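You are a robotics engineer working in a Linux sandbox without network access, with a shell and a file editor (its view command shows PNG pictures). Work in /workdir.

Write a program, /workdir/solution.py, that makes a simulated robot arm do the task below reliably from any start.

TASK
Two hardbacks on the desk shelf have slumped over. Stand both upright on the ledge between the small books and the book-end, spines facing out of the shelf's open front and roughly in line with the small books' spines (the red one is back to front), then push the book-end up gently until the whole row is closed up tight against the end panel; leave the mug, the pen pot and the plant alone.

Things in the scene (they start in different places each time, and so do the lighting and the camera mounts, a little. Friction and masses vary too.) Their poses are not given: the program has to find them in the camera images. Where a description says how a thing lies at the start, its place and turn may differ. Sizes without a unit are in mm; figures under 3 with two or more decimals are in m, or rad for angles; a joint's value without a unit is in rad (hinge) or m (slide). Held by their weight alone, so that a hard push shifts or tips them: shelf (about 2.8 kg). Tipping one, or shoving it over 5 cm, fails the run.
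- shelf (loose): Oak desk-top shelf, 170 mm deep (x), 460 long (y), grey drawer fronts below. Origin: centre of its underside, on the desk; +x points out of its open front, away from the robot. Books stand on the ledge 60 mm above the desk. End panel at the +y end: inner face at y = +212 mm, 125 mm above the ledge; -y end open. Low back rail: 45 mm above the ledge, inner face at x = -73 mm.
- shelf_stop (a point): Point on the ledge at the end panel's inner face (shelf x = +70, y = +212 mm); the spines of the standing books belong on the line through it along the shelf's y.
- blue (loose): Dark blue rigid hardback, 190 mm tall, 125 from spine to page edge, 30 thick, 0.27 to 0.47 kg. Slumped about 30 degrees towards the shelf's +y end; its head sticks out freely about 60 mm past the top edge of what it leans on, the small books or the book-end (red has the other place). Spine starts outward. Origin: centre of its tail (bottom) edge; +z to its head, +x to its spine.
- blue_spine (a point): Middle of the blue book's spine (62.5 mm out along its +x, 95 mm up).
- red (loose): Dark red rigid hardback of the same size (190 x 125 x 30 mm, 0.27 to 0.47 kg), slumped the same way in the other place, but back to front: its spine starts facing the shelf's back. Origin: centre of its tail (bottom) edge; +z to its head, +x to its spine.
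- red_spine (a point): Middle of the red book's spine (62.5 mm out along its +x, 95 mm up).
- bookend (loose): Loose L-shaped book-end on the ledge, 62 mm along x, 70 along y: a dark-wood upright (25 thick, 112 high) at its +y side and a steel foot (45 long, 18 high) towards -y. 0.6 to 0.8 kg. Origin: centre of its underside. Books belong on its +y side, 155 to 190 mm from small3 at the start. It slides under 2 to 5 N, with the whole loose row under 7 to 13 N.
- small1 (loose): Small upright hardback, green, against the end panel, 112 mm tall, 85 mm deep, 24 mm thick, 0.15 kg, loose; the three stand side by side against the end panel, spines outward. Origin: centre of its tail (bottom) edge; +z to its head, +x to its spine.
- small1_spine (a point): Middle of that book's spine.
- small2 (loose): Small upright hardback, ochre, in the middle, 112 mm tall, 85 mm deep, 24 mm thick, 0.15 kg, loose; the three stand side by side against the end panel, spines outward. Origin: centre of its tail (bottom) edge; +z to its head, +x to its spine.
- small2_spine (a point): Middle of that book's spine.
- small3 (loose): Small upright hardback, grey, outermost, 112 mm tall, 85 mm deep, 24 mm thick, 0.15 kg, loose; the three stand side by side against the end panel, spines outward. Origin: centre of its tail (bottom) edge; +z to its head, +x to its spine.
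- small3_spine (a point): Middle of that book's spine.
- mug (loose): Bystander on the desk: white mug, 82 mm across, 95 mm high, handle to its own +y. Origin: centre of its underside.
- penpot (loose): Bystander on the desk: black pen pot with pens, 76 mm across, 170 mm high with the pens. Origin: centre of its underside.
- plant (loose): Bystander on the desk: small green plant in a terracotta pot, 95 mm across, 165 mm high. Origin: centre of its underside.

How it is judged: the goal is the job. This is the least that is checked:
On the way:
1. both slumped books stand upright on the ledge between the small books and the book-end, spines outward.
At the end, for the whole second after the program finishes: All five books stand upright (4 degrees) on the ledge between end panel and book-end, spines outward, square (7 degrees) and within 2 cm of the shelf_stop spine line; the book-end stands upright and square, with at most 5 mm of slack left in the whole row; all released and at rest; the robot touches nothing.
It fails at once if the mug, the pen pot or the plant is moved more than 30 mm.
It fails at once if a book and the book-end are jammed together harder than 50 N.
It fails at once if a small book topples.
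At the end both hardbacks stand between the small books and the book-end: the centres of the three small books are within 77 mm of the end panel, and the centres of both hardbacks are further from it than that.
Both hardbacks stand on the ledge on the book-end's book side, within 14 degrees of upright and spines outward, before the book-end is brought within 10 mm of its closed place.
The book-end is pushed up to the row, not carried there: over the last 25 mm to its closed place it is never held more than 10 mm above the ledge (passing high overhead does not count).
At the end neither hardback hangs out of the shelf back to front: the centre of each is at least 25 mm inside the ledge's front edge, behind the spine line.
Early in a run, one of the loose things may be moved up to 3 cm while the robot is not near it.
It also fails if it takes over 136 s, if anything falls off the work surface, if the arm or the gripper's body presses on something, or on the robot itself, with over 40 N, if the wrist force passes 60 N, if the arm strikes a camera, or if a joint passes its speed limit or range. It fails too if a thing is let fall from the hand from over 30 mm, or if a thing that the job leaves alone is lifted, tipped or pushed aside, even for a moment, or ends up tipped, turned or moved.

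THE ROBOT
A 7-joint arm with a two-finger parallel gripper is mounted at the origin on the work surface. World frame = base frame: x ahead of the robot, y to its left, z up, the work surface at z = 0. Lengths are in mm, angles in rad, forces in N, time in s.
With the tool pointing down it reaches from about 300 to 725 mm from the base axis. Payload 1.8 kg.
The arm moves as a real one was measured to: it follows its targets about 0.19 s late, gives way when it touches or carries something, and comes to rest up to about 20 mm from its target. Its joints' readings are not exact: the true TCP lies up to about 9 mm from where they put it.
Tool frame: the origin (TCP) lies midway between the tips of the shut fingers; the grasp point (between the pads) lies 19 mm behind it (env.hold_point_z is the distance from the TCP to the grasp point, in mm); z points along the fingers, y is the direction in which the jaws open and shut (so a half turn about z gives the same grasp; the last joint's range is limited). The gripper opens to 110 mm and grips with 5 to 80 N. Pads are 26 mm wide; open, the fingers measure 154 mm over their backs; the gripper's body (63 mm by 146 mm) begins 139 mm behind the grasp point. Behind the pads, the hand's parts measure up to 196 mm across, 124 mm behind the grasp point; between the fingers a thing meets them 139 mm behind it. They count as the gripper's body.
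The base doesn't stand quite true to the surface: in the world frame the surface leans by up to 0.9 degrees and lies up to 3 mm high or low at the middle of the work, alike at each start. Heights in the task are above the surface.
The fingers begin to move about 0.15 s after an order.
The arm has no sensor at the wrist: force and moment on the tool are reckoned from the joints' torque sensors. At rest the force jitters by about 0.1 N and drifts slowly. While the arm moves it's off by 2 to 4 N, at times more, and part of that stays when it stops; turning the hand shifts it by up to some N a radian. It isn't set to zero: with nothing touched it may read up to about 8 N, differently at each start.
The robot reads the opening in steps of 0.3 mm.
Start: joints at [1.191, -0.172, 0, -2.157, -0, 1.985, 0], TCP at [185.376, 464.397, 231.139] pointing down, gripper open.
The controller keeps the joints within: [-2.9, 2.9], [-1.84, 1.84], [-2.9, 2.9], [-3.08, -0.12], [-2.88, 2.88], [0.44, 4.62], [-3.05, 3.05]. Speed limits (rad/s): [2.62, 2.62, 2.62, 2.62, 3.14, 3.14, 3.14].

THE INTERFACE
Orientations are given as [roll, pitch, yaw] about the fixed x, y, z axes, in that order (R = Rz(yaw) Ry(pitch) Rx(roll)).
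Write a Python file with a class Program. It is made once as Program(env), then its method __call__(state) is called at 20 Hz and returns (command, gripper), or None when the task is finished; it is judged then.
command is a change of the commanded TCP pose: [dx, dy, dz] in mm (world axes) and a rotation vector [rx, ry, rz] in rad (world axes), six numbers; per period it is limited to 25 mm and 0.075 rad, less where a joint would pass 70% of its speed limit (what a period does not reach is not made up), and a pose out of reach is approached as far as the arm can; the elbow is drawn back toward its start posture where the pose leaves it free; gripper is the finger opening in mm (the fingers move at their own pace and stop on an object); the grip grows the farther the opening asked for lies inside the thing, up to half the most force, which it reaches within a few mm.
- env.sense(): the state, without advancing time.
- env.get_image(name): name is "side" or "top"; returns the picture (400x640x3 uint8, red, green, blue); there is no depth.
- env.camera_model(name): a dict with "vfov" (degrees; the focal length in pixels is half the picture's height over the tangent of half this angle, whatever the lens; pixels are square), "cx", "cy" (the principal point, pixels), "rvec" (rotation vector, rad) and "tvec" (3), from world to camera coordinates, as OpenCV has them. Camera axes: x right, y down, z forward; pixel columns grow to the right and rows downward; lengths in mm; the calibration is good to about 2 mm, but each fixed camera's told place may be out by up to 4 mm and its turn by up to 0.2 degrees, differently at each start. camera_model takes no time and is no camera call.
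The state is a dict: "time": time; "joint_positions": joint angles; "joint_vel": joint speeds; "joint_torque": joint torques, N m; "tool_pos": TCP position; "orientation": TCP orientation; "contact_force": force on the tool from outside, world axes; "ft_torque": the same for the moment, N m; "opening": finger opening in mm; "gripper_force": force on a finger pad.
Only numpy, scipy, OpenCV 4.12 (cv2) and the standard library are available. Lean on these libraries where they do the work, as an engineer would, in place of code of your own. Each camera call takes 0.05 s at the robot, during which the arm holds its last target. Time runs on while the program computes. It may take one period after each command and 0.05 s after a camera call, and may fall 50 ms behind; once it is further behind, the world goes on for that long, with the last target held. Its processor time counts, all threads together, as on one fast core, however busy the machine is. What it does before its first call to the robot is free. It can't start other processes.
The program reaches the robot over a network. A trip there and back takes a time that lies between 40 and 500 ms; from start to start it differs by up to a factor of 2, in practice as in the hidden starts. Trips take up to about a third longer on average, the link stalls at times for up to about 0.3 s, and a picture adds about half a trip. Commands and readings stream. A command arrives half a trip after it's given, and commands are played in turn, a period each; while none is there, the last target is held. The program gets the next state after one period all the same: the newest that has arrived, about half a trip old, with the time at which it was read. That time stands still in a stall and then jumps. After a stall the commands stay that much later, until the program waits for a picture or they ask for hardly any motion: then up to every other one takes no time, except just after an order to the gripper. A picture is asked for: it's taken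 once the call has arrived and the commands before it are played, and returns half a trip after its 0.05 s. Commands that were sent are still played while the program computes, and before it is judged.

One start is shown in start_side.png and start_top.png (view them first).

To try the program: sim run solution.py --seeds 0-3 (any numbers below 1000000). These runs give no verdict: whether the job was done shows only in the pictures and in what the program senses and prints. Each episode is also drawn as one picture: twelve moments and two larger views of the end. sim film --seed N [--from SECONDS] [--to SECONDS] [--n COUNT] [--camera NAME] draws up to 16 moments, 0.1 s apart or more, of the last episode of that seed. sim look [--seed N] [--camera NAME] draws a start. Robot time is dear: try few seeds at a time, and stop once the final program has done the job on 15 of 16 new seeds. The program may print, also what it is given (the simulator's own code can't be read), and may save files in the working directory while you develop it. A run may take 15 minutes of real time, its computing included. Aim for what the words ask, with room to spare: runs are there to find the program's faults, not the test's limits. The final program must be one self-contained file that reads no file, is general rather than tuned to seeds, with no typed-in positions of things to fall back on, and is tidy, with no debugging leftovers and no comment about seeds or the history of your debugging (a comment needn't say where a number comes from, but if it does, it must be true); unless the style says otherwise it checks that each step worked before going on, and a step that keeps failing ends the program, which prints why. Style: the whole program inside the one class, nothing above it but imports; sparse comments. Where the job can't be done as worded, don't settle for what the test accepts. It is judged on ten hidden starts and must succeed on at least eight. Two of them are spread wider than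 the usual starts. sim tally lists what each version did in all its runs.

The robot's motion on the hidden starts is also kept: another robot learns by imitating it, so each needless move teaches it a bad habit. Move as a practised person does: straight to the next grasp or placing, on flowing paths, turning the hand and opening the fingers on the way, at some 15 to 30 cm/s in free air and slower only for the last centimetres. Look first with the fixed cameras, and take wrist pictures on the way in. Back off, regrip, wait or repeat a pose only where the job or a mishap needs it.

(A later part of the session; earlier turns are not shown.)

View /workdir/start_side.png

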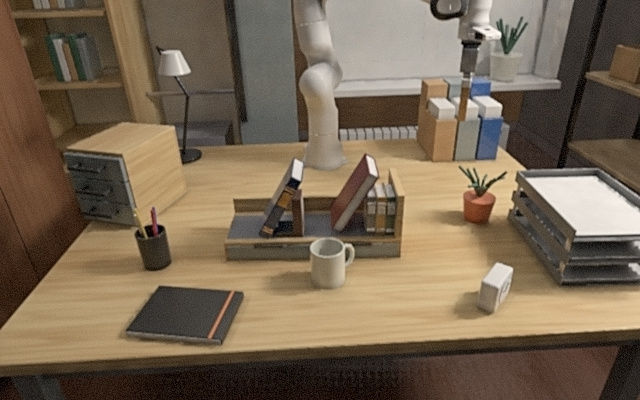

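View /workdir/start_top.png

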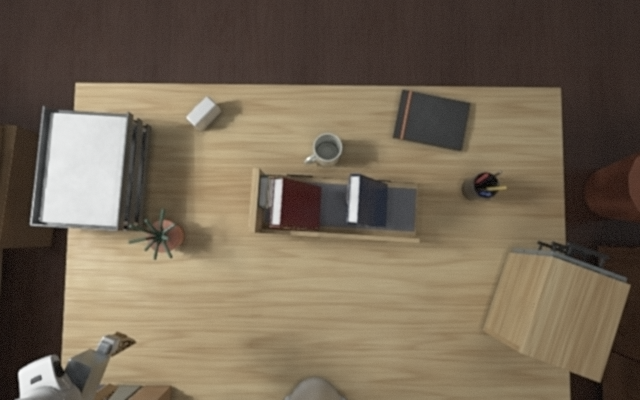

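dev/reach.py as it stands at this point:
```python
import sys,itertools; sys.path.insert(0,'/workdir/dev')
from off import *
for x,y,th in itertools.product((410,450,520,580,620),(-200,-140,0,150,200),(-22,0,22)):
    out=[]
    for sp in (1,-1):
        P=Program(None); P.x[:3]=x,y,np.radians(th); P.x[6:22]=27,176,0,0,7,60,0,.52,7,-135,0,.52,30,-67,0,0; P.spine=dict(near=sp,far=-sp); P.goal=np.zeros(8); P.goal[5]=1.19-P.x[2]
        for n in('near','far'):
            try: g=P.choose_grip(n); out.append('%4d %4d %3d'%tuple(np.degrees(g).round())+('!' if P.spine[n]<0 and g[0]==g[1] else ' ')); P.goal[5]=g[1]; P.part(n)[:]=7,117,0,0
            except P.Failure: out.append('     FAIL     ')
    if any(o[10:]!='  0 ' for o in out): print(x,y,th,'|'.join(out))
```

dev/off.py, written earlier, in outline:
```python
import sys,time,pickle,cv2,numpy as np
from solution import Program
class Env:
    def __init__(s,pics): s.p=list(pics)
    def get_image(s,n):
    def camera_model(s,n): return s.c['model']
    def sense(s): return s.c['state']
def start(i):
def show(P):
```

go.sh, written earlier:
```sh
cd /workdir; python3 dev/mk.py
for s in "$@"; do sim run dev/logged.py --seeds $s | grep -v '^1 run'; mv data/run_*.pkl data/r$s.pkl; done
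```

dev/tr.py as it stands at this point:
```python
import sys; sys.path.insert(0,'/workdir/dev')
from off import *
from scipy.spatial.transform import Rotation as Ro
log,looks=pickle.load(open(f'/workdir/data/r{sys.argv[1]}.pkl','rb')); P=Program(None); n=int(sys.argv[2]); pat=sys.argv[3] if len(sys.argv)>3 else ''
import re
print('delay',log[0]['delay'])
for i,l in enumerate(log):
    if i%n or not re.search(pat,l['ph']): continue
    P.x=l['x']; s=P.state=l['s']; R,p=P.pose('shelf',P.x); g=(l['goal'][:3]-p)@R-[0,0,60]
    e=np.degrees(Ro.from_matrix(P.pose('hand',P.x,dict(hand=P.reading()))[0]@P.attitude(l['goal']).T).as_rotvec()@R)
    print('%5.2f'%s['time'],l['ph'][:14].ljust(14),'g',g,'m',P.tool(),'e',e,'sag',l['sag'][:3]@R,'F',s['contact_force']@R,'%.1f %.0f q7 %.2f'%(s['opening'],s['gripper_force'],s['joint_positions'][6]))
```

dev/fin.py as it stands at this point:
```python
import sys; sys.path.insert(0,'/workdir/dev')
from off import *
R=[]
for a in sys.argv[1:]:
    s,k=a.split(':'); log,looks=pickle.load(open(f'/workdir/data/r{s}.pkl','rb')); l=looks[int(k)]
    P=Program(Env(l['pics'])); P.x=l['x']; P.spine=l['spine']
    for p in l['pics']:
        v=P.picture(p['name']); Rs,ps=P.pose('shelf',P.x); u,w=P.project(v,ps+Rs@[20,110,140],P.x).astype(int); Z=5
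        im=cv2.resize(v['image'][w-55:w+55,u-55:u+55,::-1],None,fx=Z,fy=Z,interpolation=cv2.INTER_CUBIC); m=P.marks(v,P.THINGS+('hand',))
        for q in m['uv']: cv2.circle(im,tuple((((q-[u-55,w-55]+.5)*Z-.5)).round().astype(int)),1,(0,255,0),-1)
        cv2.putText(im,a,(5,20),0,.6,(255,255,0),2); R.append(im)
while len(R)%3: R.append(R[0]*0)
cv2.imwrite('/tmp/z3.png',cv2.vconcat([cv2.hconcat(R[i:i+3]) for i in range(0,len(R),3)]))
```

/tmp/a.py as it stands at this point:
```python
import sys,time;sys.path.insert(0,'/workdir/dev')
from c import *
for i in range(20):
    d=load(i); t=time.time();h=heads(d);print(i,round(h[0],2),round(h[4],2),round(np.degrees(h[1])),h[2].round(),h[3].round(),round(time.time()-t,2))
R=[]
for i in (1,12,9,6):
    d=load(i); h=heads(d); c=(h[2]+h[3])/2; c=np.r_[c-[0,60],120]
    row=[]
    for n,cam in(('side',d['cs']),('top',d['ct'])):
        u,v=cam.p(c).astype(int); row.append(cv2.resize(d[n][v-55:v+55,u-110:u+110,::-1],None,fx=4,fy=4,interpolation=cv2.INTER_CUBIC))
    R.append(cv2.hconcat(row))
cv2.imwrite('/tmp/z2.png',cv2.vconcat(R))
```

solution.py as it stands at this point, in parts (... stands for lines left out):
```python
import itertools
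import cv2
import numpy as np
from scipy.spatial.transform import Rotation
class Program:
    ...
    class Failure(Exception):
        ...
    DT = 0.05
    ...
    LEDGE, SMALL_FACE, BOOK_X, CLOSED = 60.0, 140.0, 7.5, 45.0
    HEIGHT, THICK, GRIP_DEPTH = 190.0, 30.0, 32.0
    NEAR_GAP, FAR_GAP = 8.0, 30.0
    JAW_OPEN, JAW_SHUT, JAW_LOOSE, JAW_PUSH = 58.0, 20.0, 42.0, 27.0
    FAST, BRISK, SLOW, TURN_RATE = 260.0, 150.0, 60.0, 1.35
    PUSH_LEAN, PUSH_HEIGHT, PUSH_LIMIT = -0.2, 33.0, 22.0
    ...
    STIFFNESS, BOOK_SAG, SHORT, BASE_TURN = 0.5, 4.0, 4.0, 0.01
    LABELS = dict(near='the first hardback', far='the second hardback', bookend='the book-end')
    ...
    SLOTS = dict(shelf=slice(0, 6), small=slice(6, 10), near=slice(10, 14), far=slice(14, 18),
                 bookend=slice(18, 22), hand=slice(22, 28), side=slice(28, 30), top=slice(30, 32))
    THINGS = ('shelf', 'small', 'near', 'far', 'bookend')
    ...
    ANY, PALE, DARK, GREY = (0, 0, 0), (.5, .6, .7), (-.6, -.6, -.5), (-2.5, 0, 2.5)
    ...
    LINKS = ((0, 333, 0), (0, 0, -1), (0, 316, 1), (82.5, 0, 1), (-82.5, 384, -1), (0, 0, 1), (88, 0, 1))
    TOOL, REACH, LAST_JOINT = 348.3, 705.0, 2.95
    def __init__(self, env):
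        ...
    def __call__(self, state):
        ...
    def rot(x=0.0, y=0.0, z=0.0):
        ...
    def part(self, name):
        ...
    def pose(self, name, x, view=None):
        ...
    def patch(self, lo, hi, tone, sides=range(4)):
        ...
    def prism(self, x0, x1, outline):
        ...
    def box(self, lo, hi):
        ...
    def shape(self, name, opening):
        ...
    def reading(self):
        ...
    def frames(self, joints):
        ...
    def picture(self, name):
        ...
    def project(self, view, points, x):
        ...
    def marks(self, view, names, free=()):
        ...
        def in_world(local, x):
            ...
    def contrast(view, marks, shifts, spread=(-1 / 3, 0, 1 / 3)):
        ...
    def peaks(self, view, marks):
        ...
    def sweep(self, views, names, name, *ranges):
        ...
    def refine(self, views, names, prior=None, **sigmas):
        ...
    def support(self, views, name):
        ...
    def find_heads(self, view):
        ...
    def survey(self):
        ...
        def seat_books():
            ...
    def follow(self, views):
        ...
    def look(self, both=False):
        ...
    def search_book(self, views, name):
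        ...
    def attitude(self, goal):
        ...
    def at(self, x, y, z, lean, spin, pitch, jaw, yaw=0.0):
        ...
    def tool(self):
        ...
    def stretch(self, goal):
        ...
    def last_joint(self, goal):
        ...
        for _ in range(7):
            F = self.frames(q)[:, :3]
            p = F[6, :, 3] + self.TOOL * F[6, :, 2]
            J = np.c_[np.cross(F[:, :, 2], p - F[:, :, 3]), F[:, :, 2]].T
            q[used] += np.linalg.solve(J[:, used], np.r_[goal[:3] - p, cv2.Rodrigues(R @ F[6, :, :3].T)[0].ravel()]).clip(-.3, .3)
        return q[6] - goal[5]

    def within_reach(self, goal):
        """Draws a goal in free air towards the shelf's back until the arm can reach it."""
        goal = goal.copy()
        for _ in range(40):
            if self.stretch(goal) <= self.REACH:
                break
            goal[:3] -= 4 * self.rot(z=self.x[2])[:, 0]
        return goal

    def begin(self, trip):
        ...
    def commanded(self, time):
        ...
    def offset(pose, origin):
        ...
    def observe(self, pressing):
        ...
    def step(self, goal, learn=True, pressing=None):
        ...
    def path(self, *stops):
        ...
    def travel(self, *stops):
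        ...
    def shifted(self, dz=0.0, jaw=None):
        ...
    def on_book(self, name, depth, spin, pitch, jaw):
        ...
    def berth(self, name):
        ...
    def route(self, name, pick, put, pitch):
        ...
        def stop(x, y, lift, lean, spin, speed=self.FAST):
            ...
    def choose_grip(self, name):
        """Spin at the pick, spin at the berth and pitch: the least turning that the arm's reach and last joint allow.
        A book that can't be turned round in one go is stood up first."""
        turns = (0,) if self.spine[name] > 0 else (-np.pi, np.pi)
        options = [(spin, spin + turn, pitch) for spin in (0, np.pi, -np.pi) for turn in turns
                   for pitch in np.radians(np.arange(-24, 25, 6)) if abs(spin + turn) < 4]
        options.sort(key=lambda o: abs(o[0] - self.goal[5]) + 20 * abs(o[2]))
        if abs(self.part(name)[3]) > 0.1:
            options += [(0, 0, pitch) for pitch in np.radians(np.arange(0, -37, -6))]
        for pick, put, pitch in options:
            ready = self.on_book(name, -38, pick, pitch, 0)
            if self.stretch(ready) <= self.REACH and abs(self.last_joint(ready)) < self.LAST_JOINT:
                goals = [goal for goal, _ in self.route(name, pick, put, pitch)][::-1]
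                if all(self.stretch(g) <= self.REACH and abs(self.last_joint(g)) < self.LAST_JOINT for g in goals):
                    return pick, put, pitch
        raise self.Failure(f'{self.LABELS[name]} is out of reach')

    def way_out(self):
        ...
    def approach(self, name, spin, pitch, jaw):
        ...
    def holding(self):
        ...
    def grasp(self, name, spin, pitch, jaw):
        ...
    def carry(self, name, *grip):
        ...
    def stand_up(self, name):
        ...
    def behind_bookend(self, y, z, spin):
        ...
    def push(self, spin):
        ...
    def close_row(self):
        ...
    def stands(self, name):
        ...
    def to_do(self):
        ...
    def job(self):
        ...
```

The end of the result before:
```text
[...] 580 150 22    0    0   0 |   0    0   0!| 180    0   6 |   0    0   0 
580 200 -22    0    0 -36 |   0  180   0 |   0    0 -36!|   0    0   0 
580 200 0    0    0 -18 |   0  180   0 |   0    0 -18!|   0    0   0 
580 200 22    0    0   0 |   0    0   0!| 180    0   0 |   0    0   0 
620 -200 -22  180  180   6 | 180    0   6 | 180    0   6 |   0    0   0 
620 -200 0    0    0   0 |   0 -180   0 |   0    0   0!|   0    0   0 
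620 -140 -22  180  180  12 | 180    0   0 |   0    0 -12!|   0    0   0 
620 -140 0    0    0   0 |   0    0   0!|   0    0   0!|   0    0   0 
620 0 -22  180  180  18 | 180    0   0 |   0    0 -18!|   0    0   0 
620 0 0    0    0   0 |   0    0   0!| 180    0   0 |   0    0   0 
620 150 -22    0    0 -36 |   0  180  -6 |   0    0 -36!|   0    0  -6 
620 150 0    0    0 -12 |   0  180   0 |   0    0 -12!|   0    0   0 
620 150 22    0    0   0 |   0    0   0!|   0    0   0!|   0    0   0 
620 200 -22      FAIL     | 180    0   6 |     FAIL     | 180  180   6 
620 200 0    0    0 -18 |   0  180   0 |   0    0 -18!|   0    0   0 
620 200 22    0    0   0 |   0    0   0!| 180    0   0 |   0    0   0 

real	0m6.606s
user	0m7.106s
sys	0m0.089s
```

```bash
cd /workdir; python3 - <<'E'
s=open('solution.py').read()
def between(a,b,new):
    global s
    i=s.index(a); j=s.index(b,i); s=s[:i]+new+s[j:]
between("    def within_reach","    def begin",'''    def reachable(self, goal):
        return self.stretch(goal) <= self.REACH and abs(self.last_joint(goal)) <= self.LAST_JOINT

    def within_reach(self, goal):
        """A goal in free air, drawn towards the shelf's back and unspun as far as the arm needs."""
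        goal = goal.copy()
        for _ in range(40):
            if self.stretch(goal) > self.REACH:
                goal[:3] -= 4 * self.rot(z=self.x[2])[:, 0]
        if self.stretch(goal) <= self.REACH:
            q = self.last_joint(goal)
            goal[5] += np.sign(q) * max(0, abs(q) - self.LAST_JOINT + 0.02)
        return goal

''')
between("            ready = self.on_book(name, -38, pick, pitch, 0)","        raise self.Failure(f'{self.LABELS[name]} is out",'''            if (self.reachable(self.on_book(name, -38, pick, pitch, 0))
                    and all(self.reachable(goal) for goal, _ in self.route(name, pick, put, pitch))):
                return pick, put, pitch
''')
s=s.replace("""            if self.stretch(goal) > self.REACH:
                goal[:3] -= 4 * self.rot(z=self.x[2])[:, 0]
        if self.stretch(goal) <= self.REACH:
            q = self.last_joint(goal)
            goal[5] += np.sign(q) * max(0, abs(q) - self.LAST_JOINT + 0.02)
""","""            if self.stretch(goal) <= self.REACH:
                q = self.last_joint(goal)
                goal[5] += np.sign(q) * max(0, abs(q) - self.LAST_JOINT + 0.02)
                break
            goal[:3] -= 4 * self.rot(z=self.x[2])[:, 0]
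""")
open('solution.py','w').write(s)
E
python3 dev/reach.py; bash dev/go.sh 6 5 8
```

```text
410 -140 22    0    0   0 |   0 -180   0 |   0 -180   0 |-180 -180   6 
410 200 -22  180  180  12 | 180    0   0 | 180    0  12 |   0    0   0 
410 200 22    0    0   0 |   0  180   6 |   0  180   0 | 180  180   6 
450 -140 0    0    0   0 |   0 -180   6 | 180    0   0 |   0    0   0 
450 -140 22    0    0   0 |   0 -180   0 |   0 -180   0 |-180 -180   6 
450 150 -22  180  180   6 | 180    0   0 | 180    0   6 |   0    0   0 
450 200 -22  180  180  18 | 180    0   0 | 180    0  18 |   0    0   0 
520 150 -22  180  180  24 | 180    0   0 | 180    0  24 |   0    0   0 
520 200 -22    0    0 -30 |   0  180   0 |   0    0 -30!|   0    0   0 
520 200 0    0    0  -6 |   0  180   0 |   0  180  -6 | 180  180   0 
580 -140 -22  180  180   6 | 180    0   0 | 180    0   6 |   0    0   0 
580 -140 0    0    0   0 | 180    0   6 | 180    0   0 |   0    0   0 
580 0 -22  180  180  12 | 180    0   0 | 180    0  12 |   0    0   0 
580 150 -22    0    0 -30 |   0  180   0 |   0    0 -30!|   0    0   0 
580 150 0    0    0  -6 |   0  180   0 |   0  180  -6 | 180  180   0 
580 200 -22    0    0 -36 |   0  180   0 |   0    0 -36!|   0    0   0 
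580 200 0    0    0 -18 |   0  180   0 |   0    0 -18!|   0    0   0 
620 -200 -22  180  180   6 | 180    0   0 | 180    0   6 |   0    0   0 
620 -140 -22  180  180  12 | 180    0   0 |   0    0 -12!|   0    0   0 
620 -140 0    0    0   0 | 180    0   6 | 180    0   0 |   0    0   0 
620 0 -22  180  180  18 | 180    0   0 |   0    0 -18!|   0    0   0 
620 150 -22    0    0 -36 |   0  180  -6 |   0    0 -36!|   0    0  -6 
620 150 0    0    0 -12 |   0  180   0 |   0    0 -12!|   0    0   0 
620 200 -22      FAIL     | 180    0   6 |     FAIL     | 180  180   6 
620 200 0    0    0 -18 |   0  180   0 |   0    0 -18!|   0    0   0 
seed 6: ran (33.22 s, 0.48 s of it while the program computed)
  peaks (forces smoothed over 0.04 s; joint_speed as a share of its limit): {'wrist_N': 11.28, 'joint_speed': 0.53}
  printed:
    t0.7 cpu0.28 sh [ 501.5 -136.8   -3.7] sm [ 30.9 176.8] N [-0.4 60.7 -1.  30.3] F [  18.4 -130.    -0.2   30.4] E [ 39.  -61.   -0.2] H [0. 0. 0. 0. 0. 0.]
    near 1 [0. 0. 0.]
    t4.6 cpu0.19 sh [ 501.5 -137.1   -3.6] sm [ 30.9 176.8] N [-0.2 60.9 -0.8 30.3] F [  18.1 -129.8   -0.1   30.3] E [ 38.7 -61.   -0.5] H [-5.6  1.1 -0.3 -0.   0.1  0. ]
          support [0.75, 0.57] 2
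    far -1 [180.   0.   0.]
    t12.8 cpu0.17 sh [ 501.5 -137.6   -3.6] sm [ 30.9 176.8] N [ 12.9 117.3  -0.2   0.3] F [  18.1 -129.1   -0.5   30.4] E [ 38.3 -60.3  -0.8] H [-5.6  5.9  3.6  0.   0.   0. ]
          support [0.82, 0.61] 1
    t23.8 cpu0.06 sh [ 501.5 -137.7   -3.7] sm [ 30.9 176.8] N [ 12.9 117.5  -0.2   0.1] F [ 9.9 55.3  1.   0.8] E [ 39.2 -59.8  -0.3] H [-5.6  0.9  0.9  0.1  0.1  0. ]
          support [0.86, 0.6] 1
    t29.6 cpu0.06 sh [ 501.5 -137.4   -3.7] sm [ 30.9 176.8] N [ 12.4 127.2  -0.1  -1. ] F [11.2 94.3  1.4  0.4] E [39.1 45.2  0.2] H [-5.6 -0.7  0.   0.1  0.1 -0. ]
          support [0.79, 0.75] 1
    Done: both hardbacks stand and the row is closed.
    t31.7 cpu0.25 sh [ 501.6 -136.9   -3.6] sm [ 30.9 176.8] N [ 10.4 128.    0.3  -0.9] F [ 9.  94.2  1.7  0.1] E [38.4 44.5  0.7] H [-3.7  5.4  5.7  0.1  0.1 -0.1]
          support [0.61, 0.64] 2
seed 6 drawn, picture: /workdir/pics/film_28_6.png
seed 5: ran (34.23 s, 0.74 s of it while the program computed)
  peaks (forces smoothed over 0.04 s; joint_speed as a share of its limit): {'wrist_N': 20.89, 'joint_speed': 0.45}
  printed:
    t1.2 cpu0.38 sh [506.5 145.4  -6.3] sm [ 24.1 176. ] N [ 1.  60.1  0.6 30.3] F [  10.8 -127.4   -1.    30. ] E [ 35.3 -58.9  -0.5] H [0. 0. 0. 0. 0. 0.]
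    near 1 [0. 0. 0.]
    t4.8 cpu0.24 sh [506.5 145.4  -6.2] sm [ 24.1 176. ] N [ 1.  58.8  0.9 30.9] F [  10.5 -127.7   -1.1   30. ] E [ 35.3 -58.9  -0.6] H [-2.7 -2.5  1.8  0.   0.2 -0.1]
          support [0.67, 0.69] 2
    far -1 [  0. 180.   0.]
    t12.0 cpu0.11 sh [506.5 145.1  -6.2] sm [ 24.1 176. ] N [  3.9 113.2  -0.5  -0.1] F [  10.5 -127.4   -1.5   30.1] E [ 35.2 -59.1  -0.6] H [-2.7  1.   3.1  0.1  0.1 -0. ]
          support [0.77, 0.69] 1
    t23.1 cpu0.06 sh [506.5 145.   -6.2] sm [ 24.1 176. ] N [  4.2 113.2  -0.8  -0.6] F [-2.8 53.3  0.4 -0.6] E [ 35.9 -58.    1.3] H [-2.7 -2.3  1.8  0.2  0.1 -0. ]
          support [0.75, 0.76] 1
    t30.0 cpu0.09 sh [506.4 145.2  -6.2] sm [ 24.1 176. ] N [  9.1 126.1   0.3  -1. ] F [-3.  92.4  3.3 -0.1] E [41.6 44.3  2.6] H [-2.7 -2.6  3.9  0.   0.1  0. ]
          support [0.75, 0.86] 1
    Done: both hardbacks stand and the row is closed.
    t32.5 cpu0.20 sh [506.6 145.5  -6.3] sm [ 24.1 176. ] N [  3.1 124.6   2.1  -0.9] F [-4.3 94.4  4.5 -0.8] E [42.2 43.8  2.9] H [-5.6  4.2 -5.4  0.1  0.1 -0. ]
          support [0.66, 0.62] 2
seed 5 drawn, picture: /workdir/pics/film_29_5.png
seed 8: ran (35.03 s, 0.52 s of it while the program computed)
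  peaks (forces smoothed over 0.04 s; joint_speed as a share of its limit): {'wrist_N': 10.09, 'joint_speed': 0.56}
  printed:
    t1.0 cpu0.34 sh [492.3  59.7   8. ] sm [ 28.7 175.8] N [ 4.2 59.3 -0.7 30.3] F [   3.9 -129.6   -0.4   30. ] E [ 20.3 -60.9  -0.8] H [0. 0. 0. 0. 0. 0.]
    near -1 [  0. 180.   0.]
    t4.6 cpu0.28 sh [492.5  59.7   8. ] sm [ 28.7 175.8] N [ 4.2 59.  -0.1 30.5] F [   3.8 -129.3   -0.4   29.8] E [ 20.7 -60.7  -0.5] H [-2.3 -0.7  2.7  0.   0.1 -0. ]
          support [0.62, 0.68] 2
    far 1 [0. 0. 0.]
    t16.4 cpu0.07 sh [492.5  58.8   8. ] sm [ 28.7 175.8] N [  4.5 124.2   0.2  -0.6] F [   3.8 -128.3   -0.3   30.3] E [ 19.6 -59.4  -0.3] H [-2.3  2.3  4.2  0.   0.1  0. ]
          support [0.66, 0.69] 1
    t25.5 cpu0.11 sh [492.5  58.4   8. ] sm [ 28.7 175.8] N [  4.5 123.9   0.4  -0.3] F [ 7.2 61.4 -0.7 -0.4] E [ 21.3 -59.4  -0.2] H [-2.3 -1.3  3.1  0.1  0.1 -0. ]
          support [0.61, 0.72] 1
    t31.1 cpu0.06 sh [492.4  58.4   8. ] sm [ 28.7 175.8] N [  2.7 121.1   0.1   0.9] F [ 6.7 95.5 -0.8 -0.2] E [21.2 46.  -0.6] H [-2.3 -3.1  1.5  0.2  0.1 -0.1]
          support [0.71, 0.66] 1
    Done: both hardbacks stand and the row is closed.
    t33.4 cpu0.20 sh [492.5  59.7   8. ] sm [ 28.7 175.8] N [  2.5 121.7  -0.4   0.8] F [ 7.6 94.5 -0.6 -0.5] E [21.5 44.5 -1.3] H [-4.5  0.1  3.   0.1  0.1  0.1]
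          support [0.53, 0.56] 2
seed 8 drawn, picture: /workdir/pics/film_30_8.png
```

```bash
cd /workdir; cat > dev/hv.py <<'E'
import sys; sys.path.insert(0,'/workdir/dev')
from off import *
R=[]
for a in sys.argv[1:]:
    s,k=a.split(':'); log,looks=pickle.load(open(f'/workdir/data/r{s}.pkl','rb')); l=looks[int(k)]
    P=Program(Env(l['pics'])); P.x=l['x']; P.spine=l['spine']; v=P.picture('side'); Rh,ph=P.pose('hand',P.x,v); u,w=P.project(v,ph-Rh[:,2]*115,P.x).astype(int); Z=5; w=max(w,60)
    im=cv2.resize(v['image'][w-60:w+60,u-55:u+55,::-1],None,fx=Z,fy=Z,interpolation=cv2.INTER_CUBIC); m=P.marks(v,['hand'])
    for q in m['uv']: cv2.circle(im,tuple((((q-[u-55,w-60]+.5)*Z-.5)).round().astype(int)),2,(0,255,0),-1)
    cv2.putText(im,a,(5,20),0,.6,(255,255,0),2); R.append(im)
while len(R)%3: R.append(R[0]*0)
cv2.imwrite('/tmp/z2.png',cv2.vconcat([cv2.hconcat(R[i:i+3]) for i in range(0,len(R),3)]))
E
python3 dev/hv.py 6:1 6:2 6:3 5:1 5:2 5:3 8:1 8:2 8:3; python3 dev/fin.py 5:-1 5:-2 6:-1 8:3;  python3 dev/tr.py 8 3 'carry' | sed -n 24,36p| cut -c1-160; python3 dev/tr.py 5 4 'push' | cut -c1-160
```

View /tmp/z2.png

View /tmp/z3.png

```text
10.05 stand_up/carry g [ 11.5 108.5 224.1] m [  8.1  94.4 300. ] e [  0.   -0.1 -35.6] sag [ 0.4 -1.7 -9.3] F [ 4.   0.1 -0.5] 28.3 40 q7 -2.30
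10.14 stand_up/carry g [ 11.5 113.2 202.6] m [  8.1  94.4 299.6] e [ -0.   -0.1 -29. ] sag [ 0.2 -1.7 -9.3] F [ 4.5 -0.   0.1] 28.3 40 q7 -2.42
10.33 stand_up/carry g [ 11.5 116.3 186. ] m [  5.6  95.5 289. ] e [ -0.5   0.6 -14.9] sag [-0.  -1.8 -9.3] F [5.8 0.2 0.8] 28.3 40 q7 -2.67
10.51 stand_up/carry g [ 11.5 117.  176.6] m [  5.7 100.  258.9] e [-0.7  1.1 -5.7] sag [-0.4 -1.8 -9.4] F [6.2 1.4 0.1] 28.3 40 q7 -2.83
10.66 stand_up/carry g [ 11.5 117.  170. ] m [  5.6 104.4 230. ] e [-0.9  1.5 -2.4] sag [-0.8 -2.  -9.7] F [6.2 1.8 0.1] 28.3 40 q7 -2.88
10.81 stand_up/carry g [ 11.5 117.  164.9] m [  5.1 108.7 206.5] e [-0.9  1.6 -1.1] sag [ -1.4  -2.2 -10. ] F [ 6.3  2.3 -1.1] 28.3 40 q7 -2.89
10.93 stand_up/carry g [ 11.5 117.  160.4] m [  4.6 111.3 191.7] e [-0.9  1.6 -0.6] sag [ -2.2  -2.7 -10.1] F [ 6.1  1.6 -1.1] 28.3 40 q7 -2.89
11.02 stand_up/carry g [ 11.5 117.  156.6] m [  4.2 112.2 184.4] e [-0.9  1.6 -0.5] sag [ -3.1  -3.3 -10.3] F [ 6.7  3.2 -0.2] 28.3 40 q7 -2.90
11.26 stand_up/carry g [ 11.5 117.  155.1] m [  4.  113.  172.9] e [-0.8  1.4 -0.3] sag [ -4.1  -3.9 -10.4] F [ 6.5  2.9 -1. ] 28.3 40 q7 -2.90
11.39 stand_up/carry g [ 11.5 117.  154.7] m [  4.2 113.4 169.3] e [-0.8  1.2 -0.1] sag [ -5.1  -4.4 -10.4] F [ 6.5  2.7 -1.4] 28.3 40 q7 -2.90
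11.53 stand_up/carry g [ 11.5 117.  153.6] m [  4.  113.6 166.8] e [-0.7  1.1 -0.1] sag [ -6.   -4.6 -10.4] F [ 6.3  2.4 -1.2] 28.3 40 q7 -2.90
11.71 stand_up/carry g [ 11.5 117.  152.6] m [  4.8 114.3 163.8] e [-0.6  0.9  0. ] sag [ -6.5  -4.7 -10.4] F [ 6.3  2.  -0.9] 28.3 40 q7 -2.90
11.85 stand_up/carry g [ 11.5 117.  151.5] m [  5.3 114.9 160.8] e [-0.5  0.8  0.1] sag [ -6.7  -4.6 -10.4] F [ 6.1  1.9 -0.8] 28.3 40 q7 -2.90
delay 0.7559999999999999
23.32 close_row/push g [ 33.7 -73.3  33.9] m [ 28.7 -78.   37.1] e [0.3 0.7 0.3] sag [-5.7 -1.4 -3.3] F [ 0.9 -5.2 -1.1] 27.1 0 q7 -1.64
23.53 close_row/push g [ 33.9 -63.2  33.3] m [ 28.7 -77.9  37.1] e [0.3 0.7 0.3] sag [-5.6 -1.4 -3.3] F [ 0.9 -5.1 -1. ] 27.1 0 q7 -1.64
23.73 close_row/push g [ 33.9 -51.3  33.1] m [ 28.9 -77.8  37.1] e [0.3 0.6 0.4] sag [-5.5 -1.4 -3.3] F [ 0.5 -5.6 -1. ] 27.1 0 q7 -1.64
23.90 close_row/push g [ 33.9 -39.3  33. ] m [ 31.5 -75.9  37.8] e [0.3 0.1 0.5] sag [-5.1 -1.4 -2.8] F [ 1.1 -6.2 -0.8] 27.1 0 q7 -1.64
24.11 close_row/push g [ 33.9 -27.3  33. ] m [ 32.8 -67.8  38.3] e [ 0.4 -0.3  1. ] sag [-5.2 -1.4 -1.5] F [ 0.4 -6.6 -0.9] 27.1 0 q7 -1.64
24.29 close_row/push g [ 33.9 -15.3  33. ] m [ 32.9 -59.5  37.7] e [ 0.4 -0.5  1. ] sag [-5.7 -1.4 -0.4] F [ -0.1 -11.    1.4] 27.1 3 q7 -1.62
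24.52 close_row/push g [33.9 -3.3 33. ] m [ 33.1 -54.   37.8] e [ 0.4 -0.5  0.6] sag [-5.9 -1.4  0.2] F [  0.2 -10.4   0.3] 27.1 2 q7 -1.61
24.73 close_row/push g [33.9  8.7 33. ] m [ 32.7 -43.3  37.6] e [ 0.5 -0.7  0.4] sag [-6.1 -1.4  0.5] F [  0.6 -10.6   0.8] 27.1 2 q7 -1.59
24.92 close_row/push g [33.9 20.7 33. ] m [ 32.3 -32.5  37.5] e [ 0.5 -0.6  0. ] sag [-6.3 -1.4  0.9] F [  1.  -10.1   0.7] 27.1 2 q7 -1.56
25.12 close_row/push g [33.9 32.7 33. ] m [ 32.4 -20.9  37.4] e [ 0.6 -0.5 -0.2] sag [-6.5 -1.4  1.4] F [  1.7 -10.5   2.4] 27.1 2 q7 -1.54
25.30 close_row/push g [33.9 44.7 33. ] m [32.6 -9.9 37.4] e [ 0.6 -0.4 -0.4] sag [-6.6 -1.4  2.1] F [  0.6 -10.8   1.9] 27.1 2 q7 -1.51
25.52 close_row/push g [33.9 53.6 33. ] m [33.4  2.  37.4] e [ 0.4 -0.4 -0.3] sag [-6.6 -1.4  2.7] F [ -0.  -12.3   3.1] 27.1 4 q7 -1.48
25.73 close_row/push g [33.9 59.9 33. ] m [34.4  9.  37.4] e [ 0.1 -0.4 -0.3] sag [-6.3 -1.4  3.3] F [  0.5 -12.5   3.7] 27.1 4 q7 -1.46
25.93 close_row/push g [33.9 63.6 33. ] m [35.3 19.9 37.4] e [-0.  -0.4 -0.2] sag [-5.9 -1.4  3.8] F [  0.5 -12.5   3.7] 27.1 4 q7 -1.44
26.13 close_row/push g [33.9 66.  33. ] m [36.3 29.4 37.3] e [-0.3 -0.5 -0.1] sag [-5.3 -1.4  4.2] F [  1.2 -13.9   4.6] 27.1 4 q7 -1.42
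26.26 close_row/push g [33.9 68.4 33. ] m [36.7 33.  37.3] e [-0.4 -0.5 -0.1] sag [-4.8 -1.4  4.5] F [  0.5 -14.3   4.8] 27.1 4 q7 -1.41
26.48 close_row/push g [33.9 70.8 33. ] m [37.  36.3 37.3] e [-0.5 -0.5 -0. ] sag [-4.5 -1.4  4.7] F [  0.  -16.    6.2] 27.1 6 q7 -1.40
26.73 close_row/push g [33.9 73.2 33. ] m [37.  36.3 37.3] e [-0.6 -0.5 -0. ] sag [-4.7 -1.4  4.7] F [ -0.2 -16.6   6.7] 27.1 6 q7 -1.40
26.91 close_row/push g [33.9 75.6 33. ] m [37.  36.4 37.3] e [-0.6 -0.5 -0.1] sag [-5.2 -1.4  4.7] F [ -0.3 -17.2   7. ] 27.1 6 q7 -1.39
27.12 close_row/push g [33.9 78.  33. ] m [37.  36.5 37.3] e [-0.6 -0.5 -0.1] sag [-5.5 -1.4  5.1] F [ -0.6 -18.1   7.4] 27.1 7 q7 -1.39
27.33 close_row/push g [33.9 80.4 33. ] m [37.  36.6 37.3] e [-0.7 -0.5 -0.1] sag [-5.1 -1.4  5.8] F [ -0.9 -19.2   7.9] 27.1 7 q7 -1.39
27.49 close_row/push g [33.9 82.8 33. ] m [37.1 38.9 37.3] e [-0.7 -0.5  0. ] sag [-3.8 -1.4  6.7] F [ -0.4 -18.1   7.5] 27.1 7 q7 -1.39
27.71 close_row/push g [33.9 85.2 33. ] m [37.3 41.2 37.3] e [-0.9 -0.6  0.2] sag [-2.1 -1.4  7.2] F [ -1.6 -19.5   8.7] 27.1 7 q7 -1.38
27.93 close_row/push g [33.9 87.6 33. ] m [37.3 41.2 37.3] e [-1.  -0.6  0.2] sag [-1.2 -1.4  7. ] F [ -1.8 -20.4   8.9] 27.1 8 q7 -1.38
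```

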